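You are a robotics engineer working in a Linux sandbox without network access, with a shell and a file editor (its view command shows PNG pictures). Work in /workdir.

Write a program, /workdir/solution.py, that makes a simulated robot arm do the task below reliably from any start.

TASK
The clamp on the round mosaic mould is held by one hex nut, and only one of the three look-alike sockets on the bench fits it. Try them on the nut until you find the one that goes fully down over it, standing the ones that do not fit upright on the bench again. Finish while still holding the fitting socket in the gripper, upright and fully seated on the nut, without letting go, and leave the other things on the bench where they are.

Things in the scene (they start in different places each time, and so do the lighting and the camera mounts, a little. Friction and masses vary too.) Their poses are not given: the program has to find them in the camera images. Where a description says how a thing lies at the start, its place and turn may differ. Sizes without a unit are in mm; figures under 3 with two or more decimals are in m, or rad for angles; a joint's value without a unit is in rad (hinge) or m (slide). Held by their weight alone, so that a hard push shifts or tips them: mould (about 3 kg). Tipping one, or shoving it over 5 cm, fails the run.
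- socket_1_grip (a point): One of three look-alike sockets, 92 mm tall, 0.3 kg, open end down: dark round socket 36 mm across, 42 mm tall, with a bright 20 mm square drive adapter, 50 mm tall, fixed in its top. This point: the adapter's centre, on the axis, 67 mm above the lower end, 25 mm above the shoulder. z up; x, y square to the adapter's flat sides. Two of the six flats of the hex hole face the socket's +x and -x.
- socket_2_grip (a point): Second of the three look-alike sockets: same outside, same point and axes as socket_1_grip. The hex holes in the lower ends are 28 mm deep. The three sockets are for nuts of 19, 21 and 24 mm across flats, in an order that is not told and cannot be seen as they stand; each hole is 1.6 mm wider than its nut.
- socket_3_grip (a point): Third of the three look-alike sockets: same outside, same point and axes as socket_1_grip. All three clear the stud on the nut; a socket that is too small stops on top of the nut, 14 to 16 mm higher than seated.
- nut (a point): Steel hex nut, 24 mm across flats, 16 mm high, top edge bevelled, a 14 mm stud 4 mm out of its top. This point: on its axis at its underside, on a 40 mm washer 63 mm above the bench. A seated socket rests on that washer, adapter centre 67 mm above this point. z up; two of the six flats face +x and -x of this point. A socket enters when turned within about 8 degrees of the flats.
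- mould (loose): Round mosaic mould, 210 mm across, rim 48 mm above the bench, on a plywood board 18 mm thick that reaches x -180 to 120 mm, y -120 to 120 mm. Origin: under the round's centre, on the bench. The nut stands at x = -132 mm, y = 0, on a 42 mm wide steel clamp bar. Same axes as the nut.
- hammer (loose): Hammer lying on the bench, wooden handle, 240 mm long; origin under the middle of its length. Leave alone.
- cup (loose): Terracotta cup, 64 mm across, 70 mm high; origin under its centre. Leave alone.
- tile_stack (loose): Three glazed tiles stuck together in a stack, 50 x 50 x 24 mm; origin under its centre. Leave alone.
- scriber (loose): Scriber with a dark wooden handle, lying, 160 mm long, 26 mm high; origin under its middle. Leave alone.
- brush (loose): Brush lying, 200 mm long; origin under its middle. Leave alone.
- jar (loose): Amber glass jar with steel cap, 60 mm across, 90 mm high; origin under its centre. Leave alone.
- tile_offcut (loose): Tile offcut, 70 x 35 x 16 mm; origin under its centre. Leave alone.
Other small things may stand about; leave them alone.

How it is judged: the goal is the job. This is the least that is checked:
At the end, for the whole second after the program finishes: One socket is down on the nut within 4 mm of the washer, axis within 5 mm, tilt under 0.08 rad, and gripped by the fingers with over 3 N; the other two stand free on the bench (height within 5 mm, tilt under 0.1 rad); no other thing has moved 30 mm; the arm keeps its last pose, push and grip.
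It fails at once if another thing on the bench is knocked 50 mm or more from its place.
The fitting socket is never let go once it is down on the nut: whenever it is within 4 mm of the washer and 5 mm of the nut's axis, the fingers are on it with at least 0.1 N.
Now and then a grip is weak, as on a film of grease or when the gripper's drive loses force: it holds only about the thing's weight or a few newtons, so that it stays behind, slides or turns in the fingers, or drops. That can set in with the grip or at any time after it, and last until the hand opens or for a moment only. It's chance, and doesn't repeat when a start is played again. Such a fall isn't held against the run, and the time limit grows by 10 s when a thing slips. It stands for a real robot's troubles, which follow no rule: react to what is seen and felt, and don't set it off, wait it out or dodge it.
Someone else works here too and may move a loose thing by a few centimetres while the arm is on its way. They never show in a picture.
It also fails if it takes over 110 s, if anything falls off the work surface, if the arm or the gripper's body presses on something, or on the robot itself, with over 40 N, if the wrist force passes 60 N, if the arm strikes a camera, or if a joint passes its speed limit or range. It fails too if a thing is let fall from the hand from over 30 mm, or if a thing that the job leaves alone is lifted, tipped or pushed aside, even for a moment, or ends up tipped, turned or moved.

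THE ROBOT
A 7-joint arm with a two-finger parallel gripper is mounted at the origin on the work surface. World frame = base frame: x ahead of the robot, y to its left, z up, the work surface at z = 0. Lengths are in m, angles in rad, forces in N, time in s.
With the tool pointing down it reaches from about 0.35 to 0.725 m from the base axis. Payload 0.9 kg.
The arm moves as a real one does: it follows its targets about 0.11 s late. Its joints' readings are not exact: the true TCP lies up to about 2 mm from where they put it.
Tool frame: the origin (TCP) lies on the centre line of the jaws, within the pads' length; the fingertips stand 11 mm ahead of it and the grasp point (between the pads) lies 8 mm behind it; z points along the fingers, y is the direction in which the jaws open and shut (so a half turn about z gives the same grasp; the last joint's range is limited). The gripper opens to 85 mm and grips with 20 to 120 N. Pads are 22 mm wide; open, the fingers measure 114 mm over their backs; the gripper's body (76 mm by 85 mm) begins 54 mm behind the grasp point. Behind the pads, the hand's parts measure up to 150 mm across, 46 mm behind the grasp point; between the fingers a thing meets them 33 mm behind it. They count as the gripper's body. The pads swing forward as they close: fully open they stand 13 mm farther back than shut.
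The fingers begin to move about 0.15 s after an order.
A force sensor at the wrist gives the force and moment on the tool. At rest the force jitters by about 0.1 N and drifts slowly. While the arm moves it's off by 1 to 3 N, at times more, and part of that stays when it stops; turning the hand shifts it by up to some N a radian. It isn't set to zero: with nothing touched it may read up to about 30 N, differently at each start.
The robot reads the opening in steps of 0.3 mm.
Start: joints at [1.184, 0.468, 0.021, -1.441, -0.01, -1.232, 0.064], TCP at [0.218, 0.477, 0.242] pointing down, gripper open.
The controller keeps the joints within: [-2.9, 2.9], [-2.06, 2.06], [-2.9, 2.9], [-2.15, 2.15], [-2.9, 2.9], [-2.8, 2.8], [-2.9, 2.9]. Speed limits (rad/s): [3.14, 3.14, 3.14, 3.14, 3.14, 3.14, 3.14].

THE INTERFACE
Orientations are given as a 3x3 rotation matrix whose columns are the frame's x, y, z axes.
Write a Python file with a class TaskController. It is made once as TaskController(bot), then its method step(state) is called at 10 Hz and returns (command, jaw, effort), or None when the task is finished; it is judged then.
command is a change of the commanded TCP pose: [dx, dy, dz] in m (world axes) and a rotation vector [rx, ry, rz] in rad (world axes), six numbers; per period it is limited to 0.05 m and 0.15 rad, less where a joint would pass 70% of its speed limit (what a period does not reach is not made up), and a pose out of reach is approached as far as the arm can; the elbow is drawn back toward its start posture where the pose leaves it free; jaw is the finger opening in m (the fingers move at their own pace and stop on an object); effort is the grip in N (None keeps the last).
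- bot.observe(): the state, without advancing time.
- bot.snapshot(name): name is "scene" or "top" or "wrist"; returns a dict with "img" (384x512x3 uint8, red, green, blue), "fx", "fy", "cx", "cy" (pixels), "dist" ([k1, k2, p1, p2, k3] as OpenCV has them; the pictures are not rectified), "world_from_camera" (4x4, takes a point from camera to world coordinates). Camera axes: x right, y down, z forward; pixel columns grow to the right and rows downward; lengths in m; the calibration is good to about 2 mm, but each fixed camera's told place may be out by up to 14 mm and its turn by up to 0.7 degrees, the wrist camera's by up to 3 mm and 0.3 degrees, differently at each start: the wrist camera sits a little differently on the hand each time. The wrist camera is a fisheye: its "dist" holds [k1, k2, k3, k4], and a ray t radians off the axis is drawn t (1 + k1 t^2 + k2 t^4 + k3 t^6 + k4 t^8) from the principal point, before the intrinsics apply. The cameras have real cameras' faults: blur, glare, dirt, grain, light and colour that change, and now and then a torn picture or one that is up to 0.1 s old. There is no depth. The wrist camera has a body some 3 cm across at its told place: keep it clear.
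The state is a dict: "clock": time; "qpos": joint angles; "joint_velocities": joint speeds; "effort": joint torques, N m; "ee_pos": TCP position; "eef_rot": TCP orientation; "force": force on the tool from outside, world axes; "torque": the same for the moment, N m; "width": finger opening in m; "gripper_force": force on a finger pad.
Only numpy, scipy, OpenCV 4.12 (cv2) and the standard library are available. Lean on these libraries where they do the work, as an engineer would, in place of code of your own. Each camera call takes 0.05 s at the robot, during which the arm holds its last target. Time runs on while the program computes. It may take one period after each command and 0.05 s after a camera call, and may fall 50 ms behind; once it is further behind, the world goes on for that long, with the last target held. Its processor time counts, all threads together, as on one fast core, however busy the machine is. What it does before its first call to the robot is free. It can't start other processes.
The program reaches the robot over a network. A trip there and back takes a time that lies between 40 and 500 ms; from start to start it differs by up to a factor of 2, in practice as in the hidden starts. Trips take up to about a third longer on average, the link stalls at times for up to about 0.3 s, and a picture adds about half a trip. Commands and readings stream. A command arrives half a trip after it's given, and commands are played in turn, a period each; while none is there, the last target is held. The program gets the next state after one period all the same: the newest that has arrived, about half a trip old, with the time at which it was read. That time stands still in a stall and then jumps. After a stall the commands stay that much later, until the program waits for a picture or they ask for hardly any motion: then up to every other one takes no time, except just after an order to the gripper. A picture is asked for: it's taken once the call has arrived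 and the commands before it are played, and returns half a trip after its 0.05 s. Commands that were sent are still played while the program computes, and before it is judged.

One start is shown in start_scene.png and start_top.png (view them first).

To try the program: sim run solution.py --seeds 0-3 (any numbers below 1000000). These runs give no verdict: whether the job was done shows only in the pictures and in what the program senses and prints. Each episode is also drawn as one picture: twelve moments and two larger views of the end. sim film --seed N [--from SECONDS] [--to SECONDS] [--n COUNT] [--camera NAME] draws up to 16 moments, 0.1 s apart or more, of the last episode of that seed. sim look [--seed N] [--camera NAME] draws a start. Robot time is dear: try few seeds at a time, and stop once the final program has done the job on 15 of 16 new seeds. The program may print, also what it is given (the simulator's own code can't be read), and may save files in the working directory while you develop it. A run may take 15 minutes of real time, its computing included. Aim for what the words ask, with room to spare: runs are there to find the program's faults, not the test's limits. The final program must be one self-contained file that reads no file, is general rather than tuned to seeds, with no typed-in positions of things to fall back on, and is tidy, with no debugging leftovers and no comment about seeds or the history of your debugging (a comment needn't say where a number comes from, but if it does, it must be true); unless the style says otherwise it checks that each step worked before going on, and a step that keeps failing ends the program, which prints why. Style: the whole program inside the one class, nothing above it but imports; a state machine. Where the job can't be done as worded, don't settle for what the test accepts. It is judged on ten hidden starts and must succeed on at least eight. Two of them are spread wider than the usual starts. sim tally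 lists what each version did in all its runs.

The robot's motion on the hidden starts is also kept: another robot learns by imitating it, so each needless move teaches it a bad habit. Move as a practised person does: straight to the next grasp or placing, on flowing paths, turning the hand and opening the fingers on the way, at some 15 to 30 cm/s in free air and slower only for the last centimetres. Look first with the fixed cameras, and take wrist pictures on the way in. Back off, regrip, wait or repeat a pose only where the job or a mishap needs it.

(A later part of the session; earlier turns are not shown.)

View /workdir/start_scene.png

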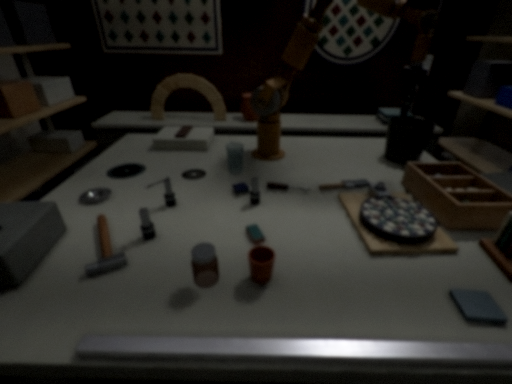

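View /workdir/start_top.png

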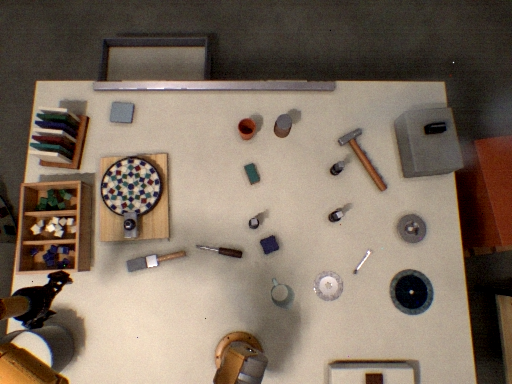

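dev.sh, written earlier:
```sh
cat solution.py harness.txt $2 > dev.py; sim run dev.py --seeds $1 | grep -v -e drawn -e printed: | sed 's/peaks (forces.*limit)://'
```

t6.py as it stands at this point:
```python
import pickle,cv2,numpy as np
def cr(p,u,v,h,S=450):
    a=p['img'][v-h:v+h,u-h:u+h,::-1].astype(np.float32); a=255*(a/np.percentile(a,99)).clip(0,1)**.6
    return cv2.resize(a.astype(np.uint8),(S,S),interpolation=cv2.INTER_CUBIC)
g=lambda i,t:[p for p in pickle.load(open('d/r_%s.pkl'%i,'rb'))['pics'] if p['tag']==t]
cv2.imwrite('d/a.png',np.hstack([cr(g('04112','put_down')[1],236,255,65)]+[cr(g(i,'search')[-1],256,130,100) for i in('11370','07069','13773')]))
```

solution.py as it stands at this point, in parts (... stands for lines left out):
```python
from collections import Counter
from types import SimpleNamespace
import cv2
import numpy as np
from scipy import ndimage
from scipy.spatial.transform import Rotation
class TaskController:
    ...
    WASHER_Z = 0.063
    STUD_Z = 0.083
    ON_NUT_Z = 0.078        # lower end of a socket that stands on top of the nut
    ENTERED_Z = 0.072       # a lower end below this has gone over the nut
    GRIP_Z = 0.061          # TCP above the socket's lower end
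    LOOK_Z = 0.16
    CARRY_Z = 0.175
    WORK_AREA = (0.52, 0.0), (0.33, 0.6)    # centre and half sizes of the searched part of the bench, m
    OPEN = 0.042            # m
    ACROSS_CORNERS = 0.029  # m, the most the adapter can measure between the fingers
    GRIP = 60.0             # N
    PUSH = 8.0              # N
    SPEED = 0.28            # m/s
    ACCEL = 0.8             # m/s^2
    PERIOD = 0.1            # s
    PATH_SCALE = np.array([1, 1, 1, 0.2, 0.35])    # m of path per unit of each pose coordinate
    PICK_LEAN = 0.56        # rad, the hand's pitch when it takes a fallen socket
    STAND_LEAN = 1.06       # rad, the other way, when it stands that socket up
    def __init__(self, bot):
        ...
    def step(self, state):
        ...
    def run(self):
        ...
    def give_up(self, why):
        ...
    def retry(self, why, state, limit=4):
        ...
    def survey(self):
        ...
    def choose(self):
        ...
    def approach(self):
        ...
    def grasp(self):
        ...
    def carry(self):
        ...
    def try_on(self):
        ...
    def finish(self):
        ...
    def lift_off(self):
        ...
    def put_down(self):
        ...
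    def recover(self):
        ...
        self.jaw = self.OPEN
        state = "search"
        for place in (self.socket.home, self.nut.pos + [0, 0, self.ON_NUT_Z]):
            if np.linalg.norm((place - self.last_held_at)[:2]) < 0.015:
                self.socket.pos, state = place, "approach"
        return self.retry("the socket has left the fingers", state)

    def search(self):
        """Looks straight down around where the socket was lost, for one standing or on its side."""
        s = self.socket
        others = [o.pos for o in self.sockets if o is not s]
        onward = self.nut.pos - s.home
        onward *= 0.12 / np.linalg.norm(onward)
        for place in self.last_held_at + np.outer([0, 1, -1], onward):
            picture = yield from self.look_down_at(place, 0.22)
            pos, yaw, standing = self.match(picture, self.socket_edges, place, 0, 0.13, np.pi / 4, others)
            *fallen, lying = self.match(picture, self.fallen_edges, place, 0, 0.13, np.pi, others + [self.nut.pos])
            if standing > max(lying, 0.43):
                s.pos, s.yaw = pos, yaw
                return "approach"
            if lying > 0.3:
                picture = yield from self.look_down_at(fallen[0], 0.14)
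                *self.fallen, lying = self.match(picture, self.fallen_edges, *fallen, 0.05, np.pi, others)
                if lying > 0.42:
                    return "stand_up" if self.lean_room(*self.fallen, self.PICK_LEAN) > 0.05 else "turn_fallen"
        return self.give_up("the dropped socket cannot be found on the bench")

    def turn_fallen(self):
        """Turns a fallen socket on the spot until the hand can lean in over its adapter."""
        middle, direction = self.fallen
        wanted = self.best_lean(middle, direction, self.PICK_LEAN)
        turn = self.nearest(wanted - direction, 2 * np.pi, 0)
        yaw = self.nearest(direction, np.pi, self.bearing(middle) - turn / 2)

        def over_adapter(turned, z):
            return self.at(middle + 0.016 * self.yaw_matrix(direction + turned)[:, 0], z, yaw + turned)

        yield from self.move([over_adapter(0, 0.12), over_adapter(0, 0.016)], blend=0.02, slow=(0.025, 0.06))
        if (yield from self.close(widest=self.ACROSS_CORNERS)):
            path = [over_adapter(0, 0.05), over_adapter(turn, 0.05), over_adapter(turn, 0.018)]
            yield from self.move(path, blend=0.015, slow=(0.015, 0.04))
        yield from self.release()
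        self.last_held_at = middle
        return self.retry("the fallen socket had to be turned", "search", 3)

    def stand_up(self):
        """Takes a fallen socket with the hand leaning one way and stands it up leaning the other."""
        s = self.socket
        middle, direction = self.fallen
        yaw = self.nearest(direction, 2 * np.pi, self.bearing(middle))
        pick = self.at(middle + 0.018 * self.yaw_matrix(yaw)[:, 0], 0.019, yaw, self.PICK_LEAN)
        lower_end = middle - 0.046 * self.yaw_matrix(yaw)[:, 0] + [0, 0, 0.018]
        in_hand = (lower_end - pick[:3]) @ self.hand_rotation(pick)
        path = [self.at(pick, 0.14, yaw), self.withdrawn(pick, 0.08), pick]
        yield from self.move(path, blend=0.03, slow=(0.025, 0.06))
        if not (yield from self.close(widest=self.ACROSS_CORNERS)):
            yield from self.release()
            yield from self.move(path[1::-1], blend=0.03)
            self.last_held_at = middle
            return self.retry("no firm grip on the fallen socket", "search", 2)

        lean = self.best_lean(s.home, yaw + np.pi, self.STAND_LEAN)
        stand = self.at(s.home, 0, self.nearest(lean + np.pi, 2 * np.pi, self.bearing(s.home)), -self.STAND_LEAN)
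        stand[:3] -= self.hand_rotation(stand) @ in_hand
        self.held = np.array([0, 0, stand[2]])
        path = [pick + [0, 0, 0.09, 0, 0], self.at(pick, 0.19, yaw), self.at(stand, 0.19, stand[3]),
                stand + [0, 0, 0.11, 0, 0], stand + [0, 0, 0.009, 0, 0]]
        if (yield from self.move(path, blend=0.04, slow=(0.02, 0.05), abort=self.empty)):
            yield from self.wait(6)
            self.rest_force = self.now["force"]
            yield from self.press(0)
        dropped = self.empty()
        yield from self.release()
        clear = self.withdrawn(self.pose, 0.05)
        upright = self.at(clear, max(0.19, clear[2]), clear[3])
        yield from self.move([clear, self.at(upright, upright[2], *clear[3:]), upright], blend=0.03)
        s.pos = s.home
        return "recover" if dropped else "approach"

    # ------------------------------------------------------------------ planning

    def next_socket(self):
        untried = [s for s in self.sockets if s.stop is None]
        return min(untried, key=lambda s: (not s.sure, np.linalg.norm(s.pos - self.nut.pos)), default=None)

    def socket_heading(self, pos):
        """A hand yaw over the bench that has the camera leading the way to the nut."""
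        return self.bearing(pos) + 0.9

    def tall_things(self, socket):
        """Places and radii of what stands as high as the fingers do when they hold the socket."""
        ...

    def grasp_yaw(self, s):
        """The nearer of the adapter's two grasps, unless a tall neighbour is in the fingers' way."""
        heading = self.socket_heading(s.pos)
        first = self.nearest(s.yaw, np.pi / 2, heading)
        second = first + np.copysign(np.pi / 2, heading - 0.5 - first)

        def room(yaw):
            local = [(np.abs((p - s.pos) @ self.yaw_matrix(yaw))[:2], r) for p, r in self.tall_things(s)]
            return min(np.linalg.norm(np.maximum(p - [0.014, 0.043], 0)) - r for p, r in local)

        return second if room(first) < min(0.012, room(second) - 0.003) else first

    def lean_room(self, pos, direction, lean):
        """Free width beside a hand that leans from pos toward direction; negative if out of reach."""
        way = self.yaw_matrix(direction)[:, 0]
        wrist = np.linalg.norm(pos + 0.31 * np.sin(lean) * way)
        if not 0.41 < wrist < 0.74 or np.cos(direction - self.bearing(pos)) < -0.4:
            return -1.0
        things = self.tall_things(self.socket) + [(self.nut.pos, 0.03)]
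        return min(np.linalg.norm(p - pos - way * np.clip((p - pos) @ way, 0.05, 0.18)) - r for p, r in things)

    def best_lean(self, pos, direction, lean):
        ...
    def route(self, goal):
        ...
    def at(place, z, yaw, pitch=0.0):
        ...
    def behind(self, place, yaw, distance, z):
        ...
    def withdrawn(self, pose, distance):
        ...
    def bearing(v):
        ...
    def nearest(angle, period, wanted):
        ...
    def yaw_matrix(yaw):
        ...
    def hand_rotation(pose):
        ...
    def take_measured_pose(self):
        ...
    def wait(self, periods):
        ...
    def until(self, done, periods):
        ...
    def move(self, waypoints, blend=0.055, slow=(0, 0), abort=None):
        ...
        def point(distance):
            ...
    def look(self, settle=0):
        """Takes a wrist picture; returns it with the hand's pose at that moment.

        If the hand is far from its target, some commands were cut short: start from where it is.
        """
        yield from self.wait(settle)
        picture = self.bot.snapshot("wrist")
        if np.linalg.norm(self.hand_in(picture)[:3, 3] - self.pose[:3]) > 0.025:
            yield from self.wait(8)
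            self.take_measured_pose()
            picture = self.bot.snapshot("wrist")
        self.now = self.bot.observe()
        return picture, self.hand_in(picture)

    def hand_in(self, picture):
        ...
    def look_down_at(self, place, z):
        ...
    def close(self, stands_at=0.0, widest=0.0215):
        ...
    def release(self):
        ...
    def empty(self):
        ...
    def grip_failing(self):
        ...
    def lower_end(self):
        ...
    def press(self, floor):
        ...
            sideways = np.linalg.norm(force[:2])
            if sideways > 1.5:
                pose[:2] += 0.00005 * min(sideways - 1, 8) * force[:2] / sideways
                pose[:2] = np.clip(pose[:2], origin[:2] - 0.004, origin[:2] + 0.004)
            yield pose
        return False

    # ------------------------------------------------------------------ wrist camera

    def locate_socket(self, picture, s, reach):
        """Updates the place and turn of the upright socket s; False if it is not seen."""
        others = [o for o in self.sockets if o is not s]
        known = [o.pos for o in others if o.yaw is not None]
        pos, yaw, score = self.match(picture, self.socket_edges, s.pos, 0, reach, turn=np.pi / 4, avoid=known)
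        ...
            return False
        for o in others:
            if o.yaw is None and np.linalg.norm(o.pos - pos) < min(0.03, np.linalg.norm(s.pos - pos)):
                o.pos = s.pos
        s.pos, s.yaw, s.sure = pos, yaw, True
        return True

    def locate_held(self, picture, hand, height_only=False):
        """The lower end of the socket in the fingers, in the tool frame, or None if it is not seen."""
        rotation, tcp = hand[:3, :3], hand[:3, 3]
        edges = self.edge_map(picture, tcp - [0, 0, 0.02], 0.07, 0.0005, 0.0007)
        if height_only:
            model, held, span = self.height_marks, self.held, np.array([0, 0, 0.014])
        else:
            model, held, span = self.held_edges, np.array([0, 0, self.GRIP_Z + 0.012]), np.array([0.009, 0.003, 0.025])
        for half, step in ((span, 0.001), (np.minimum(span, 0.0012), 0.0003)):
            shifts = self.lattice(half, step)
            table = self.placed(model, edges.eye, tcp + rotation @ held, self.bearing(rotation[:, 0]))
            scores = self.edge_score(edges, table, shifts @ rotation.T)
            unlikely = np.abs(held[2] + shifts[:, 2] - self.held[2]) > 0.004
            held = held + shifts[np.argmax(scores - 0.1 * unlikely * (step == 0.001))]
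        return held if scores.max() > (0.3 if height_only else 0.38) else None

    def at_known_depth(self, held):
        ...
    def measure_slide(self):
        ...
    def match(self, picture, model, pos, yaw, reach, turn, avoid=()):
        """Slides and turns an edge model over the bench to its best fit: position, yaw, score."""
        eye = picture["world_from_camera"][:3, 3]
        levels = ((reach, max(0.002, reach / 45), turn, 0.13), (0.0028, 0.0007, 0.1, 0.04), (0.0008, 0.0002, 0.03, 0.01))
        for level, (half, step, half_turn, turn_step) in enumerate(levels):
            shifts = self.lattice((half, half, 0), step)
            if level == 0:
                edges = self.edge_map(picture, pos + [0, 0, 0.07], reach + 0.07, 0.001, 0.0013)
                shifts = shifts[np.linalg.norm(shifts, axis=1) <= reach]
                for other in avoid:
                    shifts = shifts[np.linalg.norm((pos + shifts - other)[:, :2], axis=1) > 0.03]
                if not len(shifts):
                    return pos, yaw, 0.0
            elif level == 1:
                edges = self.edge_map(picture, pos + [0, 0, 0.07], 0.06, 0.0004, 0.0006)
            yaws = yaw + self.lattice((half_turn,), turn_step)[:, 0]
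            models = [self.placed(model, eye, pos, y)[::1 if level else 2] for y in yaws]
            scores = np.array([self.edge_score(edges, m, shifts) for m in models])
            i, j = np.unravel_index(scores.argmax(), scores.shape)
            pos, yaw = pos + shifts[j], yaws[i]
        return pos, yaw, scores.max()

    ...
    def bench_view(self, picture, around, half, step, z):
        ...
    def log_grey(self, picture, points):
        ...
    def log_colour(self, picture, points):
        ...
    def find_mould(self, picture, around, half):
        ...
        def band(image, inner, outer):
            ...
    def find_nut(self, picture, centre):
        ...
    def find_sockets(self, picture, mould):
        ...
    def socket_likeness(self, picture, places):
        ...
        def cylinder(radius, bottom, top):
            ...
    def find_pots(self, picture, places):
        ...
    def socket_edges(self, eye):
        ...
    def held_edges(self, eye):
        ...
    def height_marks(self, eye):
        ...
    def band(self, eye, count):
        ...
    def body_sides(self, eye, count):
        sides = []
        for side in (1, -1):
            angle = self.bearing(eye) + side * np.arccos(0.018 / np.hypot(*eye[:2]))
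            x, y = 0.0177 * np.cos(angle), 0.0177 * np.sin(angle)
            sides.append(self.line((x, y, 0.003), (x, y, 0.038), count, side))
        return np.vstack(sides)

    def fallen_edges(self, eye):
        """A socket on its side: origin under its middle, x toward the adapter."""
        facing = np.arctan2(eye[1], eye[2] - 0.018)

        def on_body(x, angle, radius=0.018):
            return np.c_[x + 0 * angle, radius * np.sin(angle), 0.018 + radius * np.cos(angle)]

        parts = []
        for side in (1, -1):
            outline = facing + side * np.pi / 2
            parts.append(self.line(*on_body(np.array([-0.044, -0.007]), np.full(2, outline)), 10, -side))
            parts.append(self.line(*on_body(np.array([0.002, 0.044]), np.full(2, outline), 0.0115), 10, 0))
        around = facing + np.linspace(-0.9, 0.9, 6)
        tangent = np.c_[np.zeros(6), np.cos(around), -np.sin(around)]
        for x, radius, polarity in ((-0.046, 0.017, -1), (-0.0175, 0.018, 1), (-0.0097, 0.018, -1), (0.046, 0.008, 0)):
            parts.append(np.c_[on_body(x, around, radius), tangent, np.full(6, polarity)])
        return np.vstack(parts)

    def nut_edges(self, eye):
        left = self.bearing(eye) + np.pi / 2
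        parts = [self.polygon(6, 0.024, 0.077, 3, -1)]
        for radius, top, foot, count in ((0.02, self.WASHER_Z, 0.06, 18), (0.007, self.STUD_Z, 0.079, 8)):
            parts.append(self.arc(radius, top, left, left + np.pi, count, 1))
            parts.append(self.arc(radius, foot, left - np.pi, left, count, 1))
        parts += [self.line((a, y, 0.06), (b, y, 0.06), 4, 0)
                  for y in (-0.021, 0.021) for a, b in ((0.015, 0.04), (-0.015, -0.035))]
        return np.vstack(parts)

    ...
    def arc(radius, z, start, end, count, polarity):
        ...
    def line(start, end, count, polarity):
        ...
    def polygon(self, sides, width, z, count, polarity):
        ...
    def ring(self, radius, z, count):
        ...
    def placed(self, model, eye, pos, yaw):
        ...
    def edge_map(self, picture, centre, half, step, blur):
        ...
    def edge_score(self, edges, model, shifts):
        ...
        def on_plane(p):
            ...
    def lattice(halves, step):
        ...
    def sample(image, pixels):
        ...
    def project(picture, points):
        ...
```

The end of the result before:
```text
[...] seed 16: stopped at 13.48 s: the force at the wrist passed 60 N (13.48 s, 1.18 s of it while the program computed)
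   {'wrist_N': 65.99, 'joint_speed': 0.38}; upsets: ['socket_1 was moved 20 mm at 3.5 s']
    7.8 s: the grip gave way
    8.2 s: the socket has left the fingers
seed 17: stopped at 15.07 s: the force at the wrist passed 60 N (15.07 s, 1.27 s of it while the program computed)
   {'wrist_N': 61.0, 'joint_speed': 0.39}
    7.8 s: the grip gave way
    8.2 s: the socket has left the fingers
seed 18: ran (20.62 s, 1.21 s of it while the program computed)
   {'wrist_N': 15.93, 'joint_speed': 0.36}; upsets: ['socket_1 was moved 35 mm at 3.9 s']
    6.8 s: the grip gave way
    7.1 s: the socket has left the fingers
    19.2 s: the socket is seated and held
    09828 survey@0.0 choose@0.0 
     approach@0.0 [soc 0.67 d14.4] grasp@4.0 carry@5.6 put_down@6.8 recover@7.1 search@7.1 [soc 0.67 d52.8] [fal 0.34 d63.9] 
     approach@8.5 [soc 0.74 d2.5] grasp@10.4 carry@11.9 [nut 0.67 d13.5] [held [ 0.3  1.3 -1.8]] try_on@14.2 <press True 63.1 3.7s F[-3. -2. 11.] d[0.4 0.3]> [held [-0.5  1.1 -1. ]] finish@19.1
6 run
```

```bash
cd /workdir; sim film --seed 16 --from 7.5 --to 13.4 --n 12 --camera wrist; sim film --seed 17 --from 7.5 --to 15 --n 12 --camera wrist; ls -t pics | head -10
```

```text
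picture: /workdir/pics/part_1_16.png
picture: /workdir/pics/part_2_17.png
part_2_17.png
part_1_16.png
film_79_18.png
film_79_17.png
film_79_16.png
film_79_14.png
film_79_12.png
film_79_11.png
part_0_14.png
film_73_15.png
```

View /workdir/pics/film_79_16.png

View /workdir/pics/film_79_17.png

View /workdir/pics/part_2_17.png

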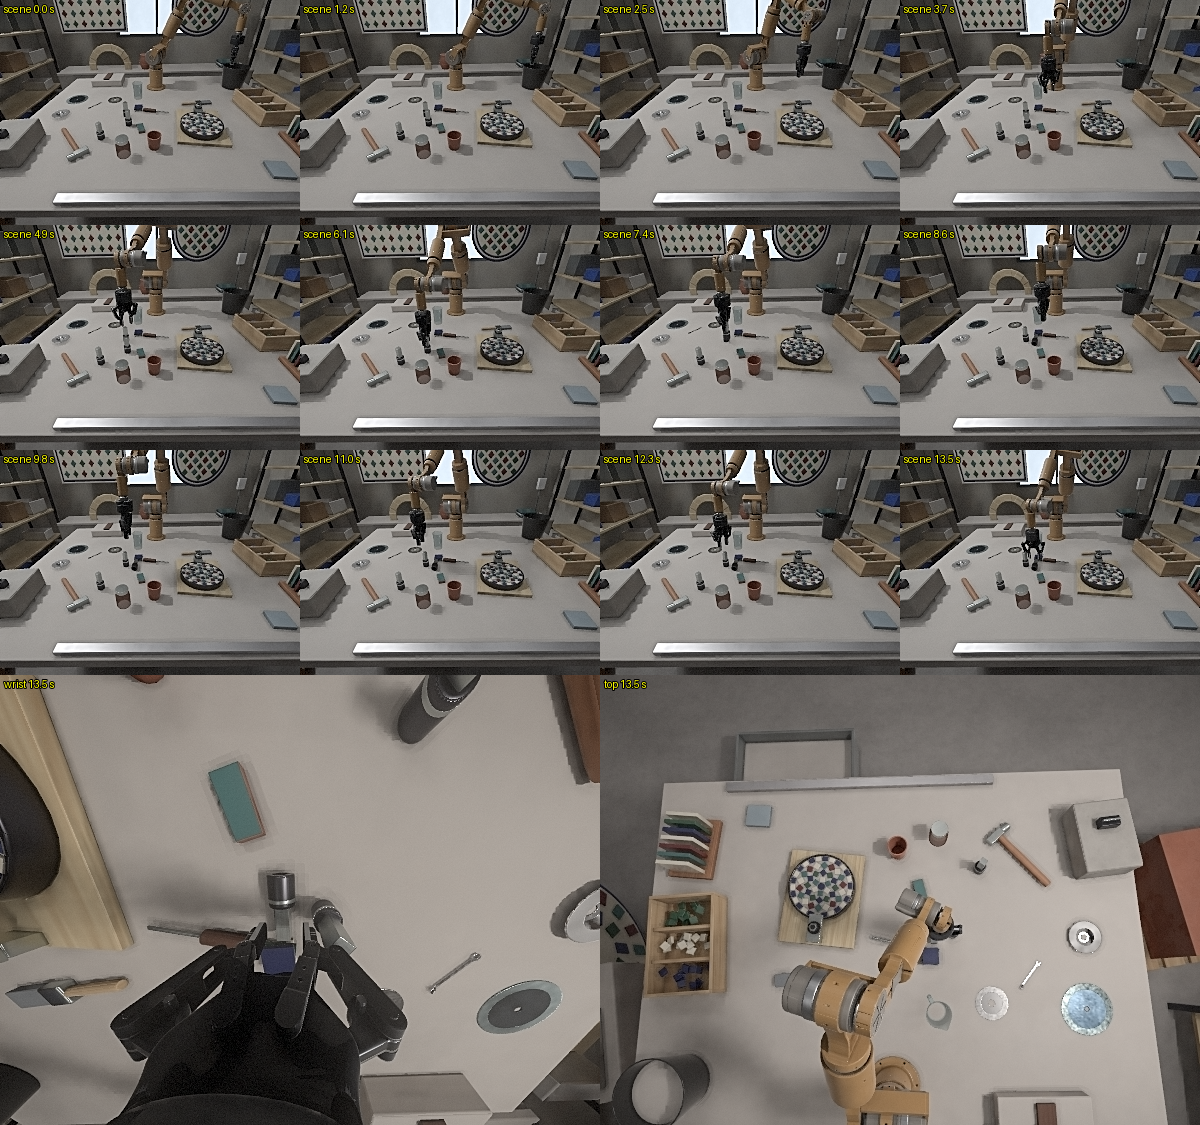

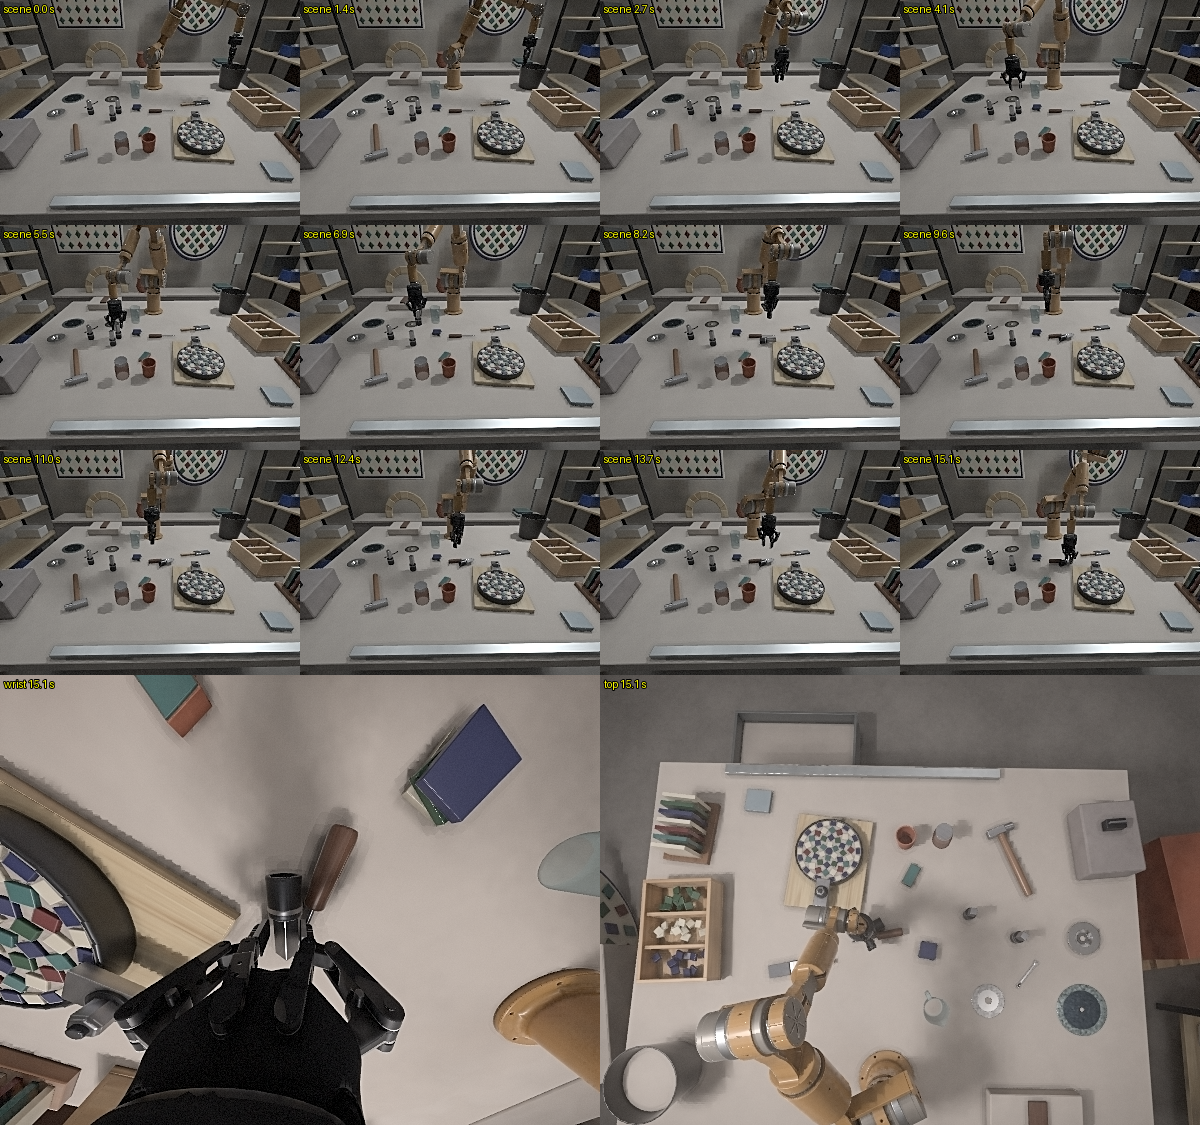

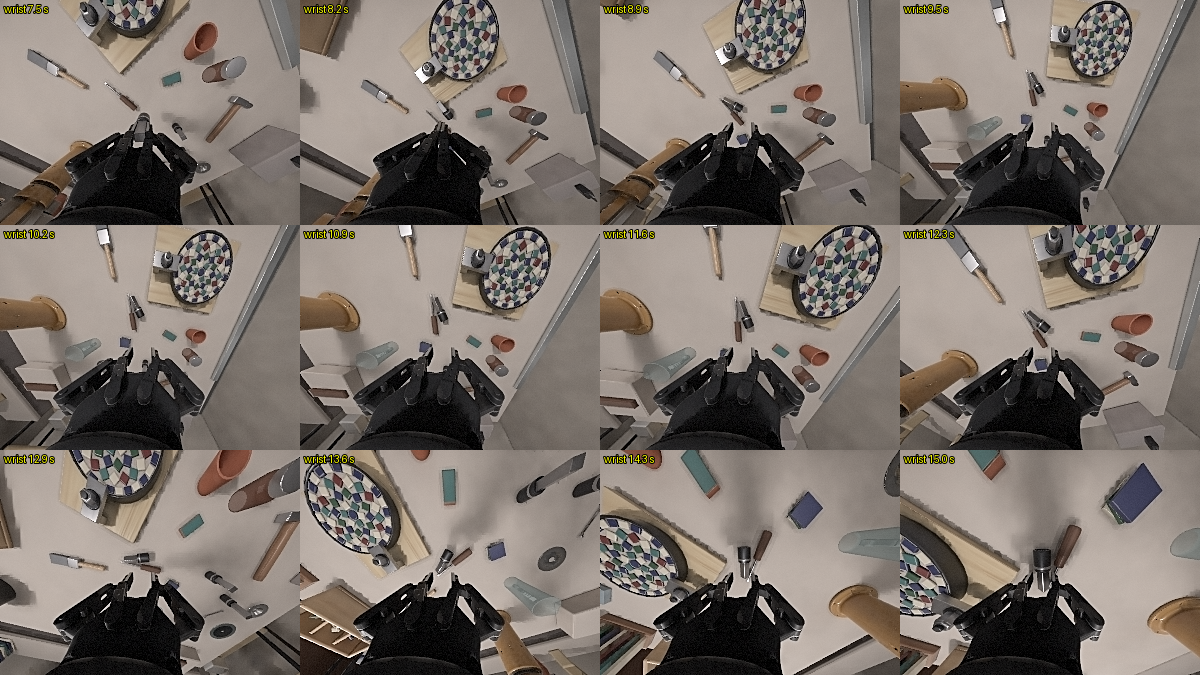

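```bash
cd /workdir; python3 - <<'E'
s=open('solution.py').read()
def rep(a,b):
    global s
    assert s.count(a)==1,a
    s=s.replace(a,b)
def between(a,b,new):
    global s
    i=s.index(a); j=s.index(b,i); s=s[:i]+new+s[j:]
between("\n        def room(yaw):","    def lean_room",'''        room = [self.hand_room(s, s.pos, yaw, (0.014, 0.043)) for yaw in (first, second)]
        return second if room[0] < min(0.012, room[1] - 0.003) else first

    def hand_room(self, socket, pos, yaw, half_size):
        """The gap between the nearest tall thing and a part of the hand, a rectangle about pos."""
        local = [(np.abs((p - pos) @ self.yaw_matrix(yaw))[:2], r) for p, r in self.tall_things(socket)]
        return min(np.linalg.norm(np.maximum(p - half_size, 0)) - r for p, r in local)

''')
rep('''                if lying > 0.42:
                    return "stand_up" if''','''                if lying > 0.42:
                    if self.hand_room(s, self.fallen_adapter(), self.fallen[1], (0.03, 0.06)) < 0:
                        return self.give_up("the dropped socket lies too close to a tall thing")
                    return "stand_up" if''')
rep('''        yield from self.move([over_adapter(0, 0.12), over_adapter(0, 0.016)], blend=0.02, slow=(0.025, 0.06))
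''','''        yield from self.move([over_adapter(0, 0.12), over_adapter(0, 0.04)], blend=0.02)
        if not (yield from self.feel_down(0.02)):
            return self.give_up("something lies in the fingers' way beside the dropped socket")
''')
rep("over_adapter(turn, 0.018)]","over_adapter(turn, self.held[2] + 0.002)]")
rep("middle + 0.016 * self","middle + 0.018 * self")
between("        pick = self.at(middle + 0.018","        if not (yield from self.close(widest",'''        pick = self.at(self.fallen_adapter(), 0.042, yaw, self.PICK_LEAN)
        path = [self.at(pick, 0.14, yaw), self.withdrawn(pick, 0.06), pick]
        yield from self.move(path, blend=0.03)
        if not (yield from self.feel_down(0.021)):
            return self.give_up("something lies in the fingers' way beside the dropped socket")
''')
rep('''        lean = self.best_lean(s.home''','''        lower_end = middle - 0.046 * self.yaw_matrix(yaw)[:, 0] + [0, 0, 0.018]
        in_hand = (lower_end - self.now["ee_pos"]) @ self.hand_rotation(pick)
        lean = self.best_lean(s.home''')
rep("path = [pick + [0, 0, 0.09, 0, 0],","path = [pick + [0, 0, 0.07, 0, 0],")
rep('''    def socket_heading''','''    def fallen_adapter(self):
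        middle, direction = self.fallen
        return middle + 0.018 * self.yaw_matrix(direction)[:, 0]

    def socket_heading''')
rep('''    # ------------------------------------------------------------------ wrist camera''','''    def feel_down(self, z):
        """Lowers the open fingers gently to about z; False, and back up, if they are stopped well short."""
        yield from self.wait(5)
        self.rest_force, self.held = self.now["force"], np.array([0, 0, z + 0.008])
        yield from self.press(0)
        if self.lower_end() < 0:
            return True
        yield from self.move([self.withdrawn(self.pose, 0.06)])
        return False

    # ------------------------------------------------------------------ wrist camera''')
open('solution.py','w').write(s)
E
cat > reach.txt <<'E'
    def survey(s):
        for r in (.6,.72,.735,.75,.77,.6,.36,.33,.6):
            yield from s.move([s.at([r*.7,r*.714],.175,1.5)]); yield from s.wait(7); print(r,np.round((s.now['ee_pos']-s.pose[:3])*1e3,1),np.round(s.now['qpos'],2))
E
python3 - <<'E'
import pickle,glob,numpy as np
M=np.linalg.inv(np.load('d/M.npy'))
print(np.sort([round(1e3*np.linalg.norm((p['world_from_camera']@M)[:3,3]-p['pose'][:3])) for f in glob.glob('d/r_*') for p in pickle.load(open(f,'rb'))['pics'] if p['name']=='wrist']))
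E
bash dev.sh 1 reach.txt; rm d/r_*;  bash dev.sh 12,16,17 drop.txt
```

```text
[0 0 0 0 0 1 1 1 1 1 1 1 1 1 2 2 2 2 2 2 2 2 2 3 3 3 3 4 4 5 5 5 5 5 5 6 6
 6 6 6 6]
seed 1: ran (14.77 s)
   {'wrist_N': 1.64, 'joint_speed': 0.69}
    0.6 [0.2 0.6 0.7] [ 0.79  0.67  0.1  -1.29 -0.06 -1.18 -0.61]
    0.72 [-0.   0.2  0. ] [ 0.77  0.99  0.21 -0.65 -0.17 -1.51 -0.6 ]
    0.735 [0.3 0.1 1.1] [ 0.78  1.05  0.24 -0.52 -0.2  -1.58 -0.6 ]
    0.75 [-0.5  0.8 -0.6] [ 0.79  1.14  0.29 -0.33 -0.26 -1.69 -0.62]
    0.77 [-5.1 -8.2 -5.9] [ 0.69  1.17  0.98 -0.28 -0.9  -1.81 -0.56]
    0.6 [-4.9 -8.5 -4.9] [ 0.6   0.63  0.39 -1.4  -0.25 -1.17 -0.47]
    0.36 [-5.2 -9.  -5.4] [ 0.8   0.2   0.08 -2.09 -0.02 -0.86 -0.61]
    0.33 [-4.8 -8.6 -5.8] [ 0.95  0.17 -0.08 -2.14  0.02 -0.85 -0.64]
    0.6 [-4.8 -8.5 -5.7] [ 0.81  0.67  0.05 -1.31 -0.03 -1.17 -0.63]
    02675 survey@0.0
1 run
seed 12: ran (76.3 s, 7.37 s of it while the program computed)
   {'wrist_N': 27.9, 'joint_speed': 0.42}
    7.6 s: the grip gave way
    8.0 s: the socket has left the fingers
    24.8 s: the fallen socket had to be turned
    36.5 s: the fallen socket had to be turned
    59.8 s: the socket does not stand where it should
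    64.1 s: the socket does not stand where it should
    67.6 s: the socket does not stand where it should
    71.2 s: the socket does not stand where it should
    74.8 s: giving up: the socket does not stand where it should, 5 times
    07069 survey@0.0 choose@0.0 
     approach@0.0 [soc 0.58 d4.5] grasp@3.7 carry@5.8 put_down@7.6 recover@8.0 search@8.0 [soc 0.24 d42.1] [fal 0.23 d69.4] [soc 0.28 d29.8] [fal 0.33 d18.2] [fal 0.35 d30.9] [soc 0.26 d116.3] [fal 0.47 d103.1] [fal 0.52 d1.3] turn_fallen@17.4 <press True -5.4 2.9s F[ 0. -0.  0.] d[0.2 0.3]> search@24.8 [soc 0.42 d24.8] [fal 0.50 d2.9] [fal 0.45 d1.4] turn_fallen@28.6 <press True -5.2 3.2s F[1. 0. 0.] d[0.1 0.3]> search@36.5 [soc 0.42 d26.0] [fal 0.49 d1.9] [fal 0.55 d3.4] stand_up@40.1 <press True -5.6 3.1s F[ 0. -0. -0.] d[0.2 0.3]> <press True 3.5 1.3s F[-2.  1.  9.] d[ 0.  -0.4]> 
     approach@57.2 [soc 0.31 d3.6] [soc 0.30 d3.4] search@59.8 [soc 0.49 d4.0] [fal 0.37 d103.0] 
     approach@61.9 [soc 0.31 d2.7] [soc 0.31 d2.2] search@64.1 [soc 0.45 d0.2] [fal 0.38 d99.5] 
     approach@65.5 [soc 0.34 d1.6] [soc 0.39 d4.5] search@67.6 [soc 0.48 d0.4] [fal 0.39 d95.1] 
     approach@69.0 [soc 0.37 d3.6] [soc 0.36 d5.3] search@71.2 [soc 0.45 d0.3] [fal 0.39 d108.6] 
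     approach@72.7 [soc 0.35 d1.9] [soc 0.34 d3.4]
seed 16: ran (12.96 s, 1.21 s of it while the program computed)
   {'wrist_N': 5.03, 'joint_speed': 0.32}; upsets: ['socket_1 was moved 20 mm at 3.5 s']
    7.8 s: the grip gave way
    8.2 s: the socket has left the fingers
    11.4 s: giving up: the dropped socket lies too close to a tall thing
    10052 survey@0.0 choose@0.0 
     approach@0.0 [soc 0.60 d24.4] grasp@4.4 carry@6.6 put_down@7.8 recover@8.2 search@8.2 [soc 0.32 d61.8] [fal 0.46 d102.1] [fal 0.59 d2.0]
seed 17: ran (55.68 s, 2.17 s of it while the program computed)
   {'wrist_N': 19.42, 'joint_speed': 0.42}
    7.8 s: the grip gave way
    8.1 s: the socket has left the fingers
    20.5 s: the fallen socket had to be turned
    54.3 s: the socket is seated and held
    23148 survey@0.0 choose@0.0 
     approach@0.0 [soc 0.63 d10.5] grasp@4.2 carry@5.9 put_down@7.8 recover@8.1 search@8.1 [soc 0.23 d48.3] [fal 0.41 d73.7] [fal 0.59 d2.7] turn_fallen@11.5 <press True -5.3 3.2s F[0. 1. 0.] d[0.1 0.2]> search@20.5 [soc 0.27 d45.9] [fal 0.61 d2.5] [fal 0.67 d0.3] stand_up@25.8 <press True -5.4 2.5s F[ 1. -0. -0.] d[0.1 0.2]> <press True 1.4 1.4s F[-2. -0. 11.] d[0.5 0.9]> 
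     approach@41.3 [soc 0.65 d1.4] grasp@42.3 carry@43.9 [nut 0.61 d7.1] [held [-0.3  0.7 -2.1]] try_on@46.4 <press True 57.8 6.7s F[ 0. -0.  6.] d[0.1 0.3]> [held [-1.2  0.5 -6.7]] finish@54.2
3 run
```

```bash
cd /workdir; cat > t6.py <<'E'
import pickle,cv2,numpy as np,sys
P=[p for p in pickle.load(open('d/r_%s.pkl'%sys.argv[1],'rb'))['pics'] if p['name']=='wrist']; P=P[int(sys.argv[2]):][:12]; A=[]
for p in P:
    a=p['img'][20:320,100:400,::-1].astype(np.float32); a=cv2.resize((255*(a/np.percentile(a,99)).clip(0,1)**.7).astype(np.uint8),(450,450),interpolation=cv2.INTER_CUBIC); cv2.putText(a,'%s %.1f'%(p['tag'],p['t']),(3,20),0,.7,(0,0,255),2); A.append(a)
A+=[A[0]*0]*(-len(A)%4)
cv2.imwrite('d/a.png',np.vstack([np.hstack(A[i:i+4]) for i in range(0,len(A),4)]))
E
python3 t6.py 07069 2
```

View /workdir/d/a.png

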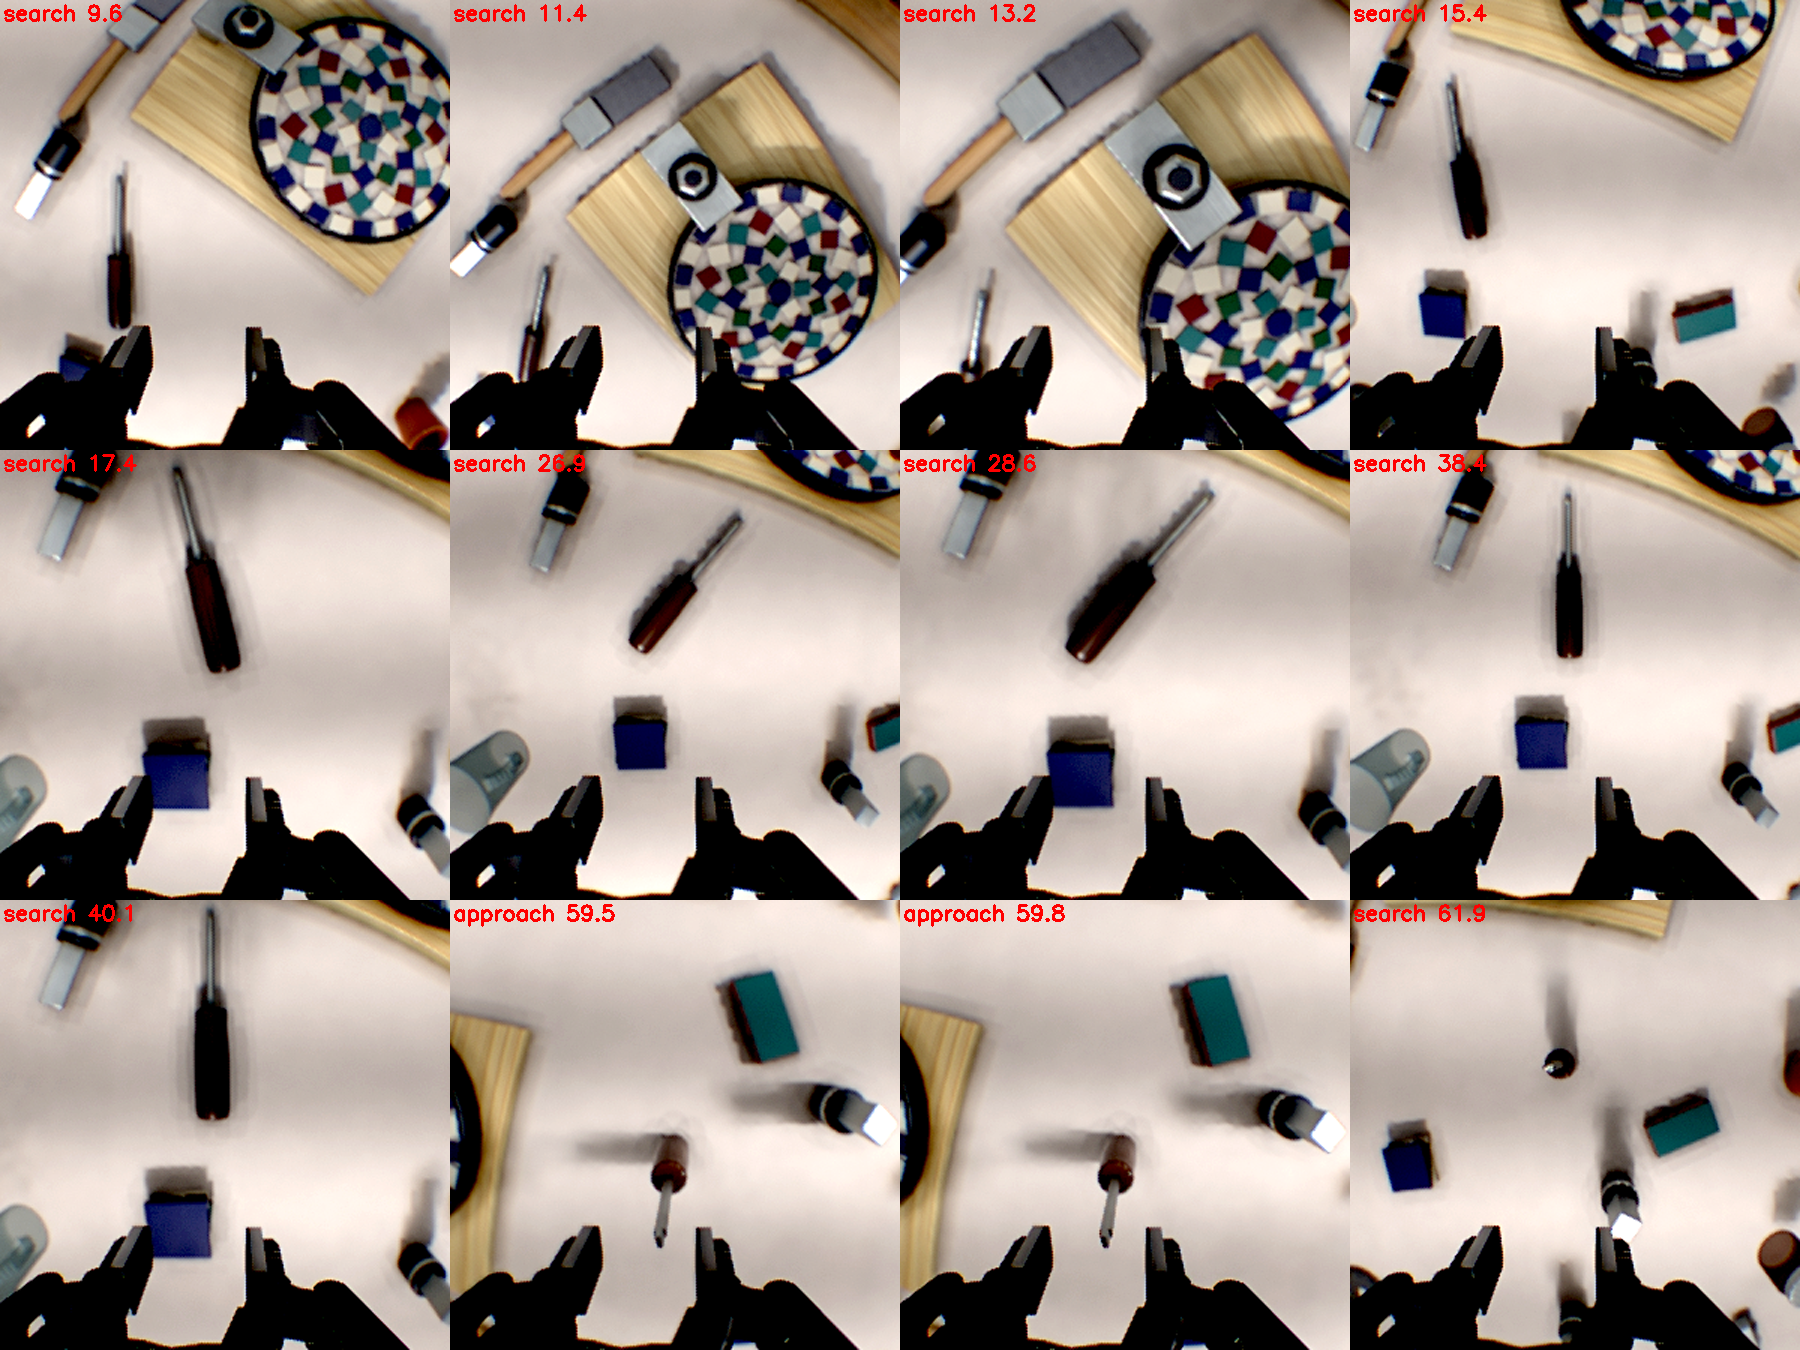

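```bash
cd /workdir; python3 - <<'E'
s=open('solution.py').read()
def rep(a,b):
    global s
    assert s.count(a)==1,a
    s=s.replace(a,b)
def between(a,b,new):
    global s
    i=s.index(a); j=s.index(b,i); s=s[:i]+new+s[j:]
between("    def search","    def turn_fallen",'''    def search(self):
        """Looks straight down around where the socket was lost, for one standing or on its side."""
        s = self.socket
        others = [o.pos for o in self.sockets if o is not s]
        onward = self.nut.pos - s.home
        onward *= 0.14 / np.linalg.norm(onward)
        for place in self.last_held_at + np.outer([0, 1, -1], onward):
            picture = yield from self.look_down_at(place, 0.22)
            pos, yaw, standing = self.match(picture, self.socket_edges, place, 0, 0.15, np.pi / 4, others)
            if standing < 0.52 and self.locate_fallen(picture, place, (0.1, 0.24, 0.24), others):
                picture = yield from self.look_down_at(self.fallen[0], 0.14)
                if not self.locate_fallen(picture, self.fallen[0], (0.05,), others):
                    continue
                if self.hand_room(s, self.fallen_adapter(), self.fallen[1], (0.03, 0.06)) < 0:
                    return self.give_up("the dropped socket lies too close to a tall thing")
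                return "stand_up" if self.lean_room(*self.fallen, self.PICK_LEAN) > 0.05 else "turn_fallen"
            if standing > 0.45:
                s.pos, s.yaw = pos, yaw
                return "approach"
        return self.give_up("the dropped socket cannot be found on the bench")

''')
rep('''    def locate_held''','''    def locate_fallen(self, picture, place, reaches, avoid):
        """Finds a socket on its side. Its bright band tells it from a tool's dark handle."""
        for reach in reaches:
            pos, yaw, score = self.match(picture, self.fallen_edges, place, 0, reach, np.pi, avoid)
            edges = self.edge_map(picture, pos + [0, 0, 0.03], 0.06, 0.0005, 0.0007)
            band = self.placed(self.fallen_band, edges.eye, pos, yaw)
            if score > 0.38 and self.edge_score(edges, band, self.lattice((0.002, 0.002, 0), 0.001)).max() > 0.5:
                self.fallen = pos, yaw
                return True
            if score > 0.38:
                avoid = avoid + [pos]
        return False

    def locate_held''')
between("    def fallen_edges","    def nut_edges",'''    def fallen_edges(self, eye):
        """A socket on its side: origin under its middle, x toward the adapter."""
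        parts = [self.fallen_band(eye), self.girdle(eye, -0.046, 0.017, 6, -1), self.girdle(eye, 0.046, 0.008, 6, 0)]
        for side in (1, -1):
            angle = np.arctan2(eye[1], eye[2] - 0.018) + side * np.pi / 2
            for start, end, radius, polarity in ((-0.044, -0.007, 0.018, -side), (0.002, 0.044, 0.0125, 0)):
                y, z = radius * np.sin(angle), 0.018 + radius * np.cos(angle)
                parts.append(self.line((start, y, z), (end, y, z), 10, polarity))
        return np.vstack(parts)

    def fallen_band(self, eye):
        return np.vstack([self.girdle(eye, -0.0175, 0.018, 10, 1), self.girdle(eye, -0.0097, 0.018, 10, -1)])

    @staticmethod
    def girdle(eye, x, radius, count, polarity):
        """The visible part of a circle around a fallen socket's axis."""
        a, one = np.arctan2(eye[1], eye[2] - 0.018) + np.linspace(-0.9, 0.9, count), np.ones(count)
        return np.c_[x * one, radius * np.sin(a), 0.018 + radius * np.cos(a), 0 * one, np.cos(a), -np.sin(a), polarity * one]

''')
rep("levels = ((reach, max(0.002, reach / 45), turn, 0.13), (0.0028,","coarse = max(0.002, reach / 55)\n        levels = ((reach, coarse, turn, 0.13), (1.4 * coarse,")
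rep("reach + 0.07, 0.001, 0.0013)","reach + 0.07, coarse / 2, 0.65 * coarse)")
rep("- self.pose[:3]) > 0.025:","- self.pose[:3]) > 0.015:")
open('solution.py','w').write(s)
E
cat > t9.py <<'E'
import pickle,glob,time,numpy as np
from solution import TaskController as T
np.set_printoptions(precision=3,suppress=True)
class A(T):
    def match(s,*a,**k):
        r=super().match(*a,**k); p=a[0]; e=s.edge_map(p,r[0]+[0,0,.03],.06,.0005,.0007)
        print(r[0][:2],'%.2f band %.2f'%(r[2],s.edge_score(e,s.placed(s.fallen_band,e.eye,r[0],r[1]),s.lattice((.002,.002,0),.001)).max()),end=' | '); return r
c=A(None)
for f in sorted(glob.glob('d/r_*')):
    for p in pickle.load(open(f,'rb'))['pics']:
        if p['tag']=='search' and p['t']<45:
            t=time.time(); print(f[4:9],round(p['t'],1),end=' '); r=c.locate_fallen(p,p['world_from_camera'][:3,3]*[1,1,0],(.1,.24,.24),[]); print(r,round(time.time()-t,1))
E
python3 t9.py
```

```text
07069 9.6 [0.471 0.224] 0.17 band 0.16 | [0.273 0.107] 0.68 band 0.67 | True 1.8
07069 11.4 [0.379 0.279] 0.35 band 0.29 | [0.272 0.106] 0.66 band 0.56 | True 1.7
07069 13.2 [0.302 0.253] 0.35 band 0.21 | [0.469 0.218] 0.20 band 0.11 | [0.469 0.218] 0.20 band 0.11 | False 2.6
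07069 15.4 [0.496 0.161] 0.18 band -0.11 | [0.385 0.025] 0.42 band -0.11 | [0.275 0.108] 0.51 band 0.61 | True 2.5
07069 17.4 [0.385 0.027] 0.44 band -0.18 | [ 0.563 -0.121] 0.27 band 0.16 | [ 0.563 -0.121] 0.27 band 0.16 | False 2.2
07069 26.9 [0.383 0.025] 0.42 band -0.22 | [0.271 0.109] 0.57 band 0.53 | True 1.3
07069 28.6 [0.382 0.026] 0.43 band -0.12 | [0.272 0.11 ] 0.68 band 0.70 | True 1.6
07069 38.4 [0.384 0.025] 0.41 band -0.16 | [0.272 0.109] 0.64 band 0.71 | True 1.5
07069 40.1 [0.384 0.028] 0.44 band -0.16 | [ 0.567 -0.116] 0.26 band 0.16 | [ 0.567 -0.116] 0.26 band 0.16 | False 2.3
10052 9.5 [ 0.452 -0.133] 0.37 band 0.18 | [ 0.452 -0.133] 0.37 band 0.18 | [ 0.452 -0.133] 0.37 band 0.18 | False 2.6
10052 11.4 [ 0.453 -0.148] 0.55 band 0.57 | True 0.8
23148 9.8 [0.44  0.086] 0.44 band 0.38 | [ 0.419 -0.012] 0.35 band -0.21 | [ 0.419 -0.012] 0.35 band -0.21 | False 2.5
23148 11.5 [0.44  0.084] 0.53 band 0.39 | [ 0.421 -0.   ] 0.34 band -0.20 | [ 0.421 -0.   ] 0.34 band -0.20 | False 2.3
23148 24.2 [0.44  0.082] 0.59 band 0.38 | [ 0.418 -0.01 ] 0.34 band -0.23 | [ 0.418 -0.01 ] 0.34 band -0.23 | False 2.1
23148 25.8 [0.441 0.082] 0.65 band 0.49 | [ 0.421 -0.   ] 0.33 band -0.18 | [ 0.421 -0.   ] 0.33 band -0.18 | False 2.4
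```

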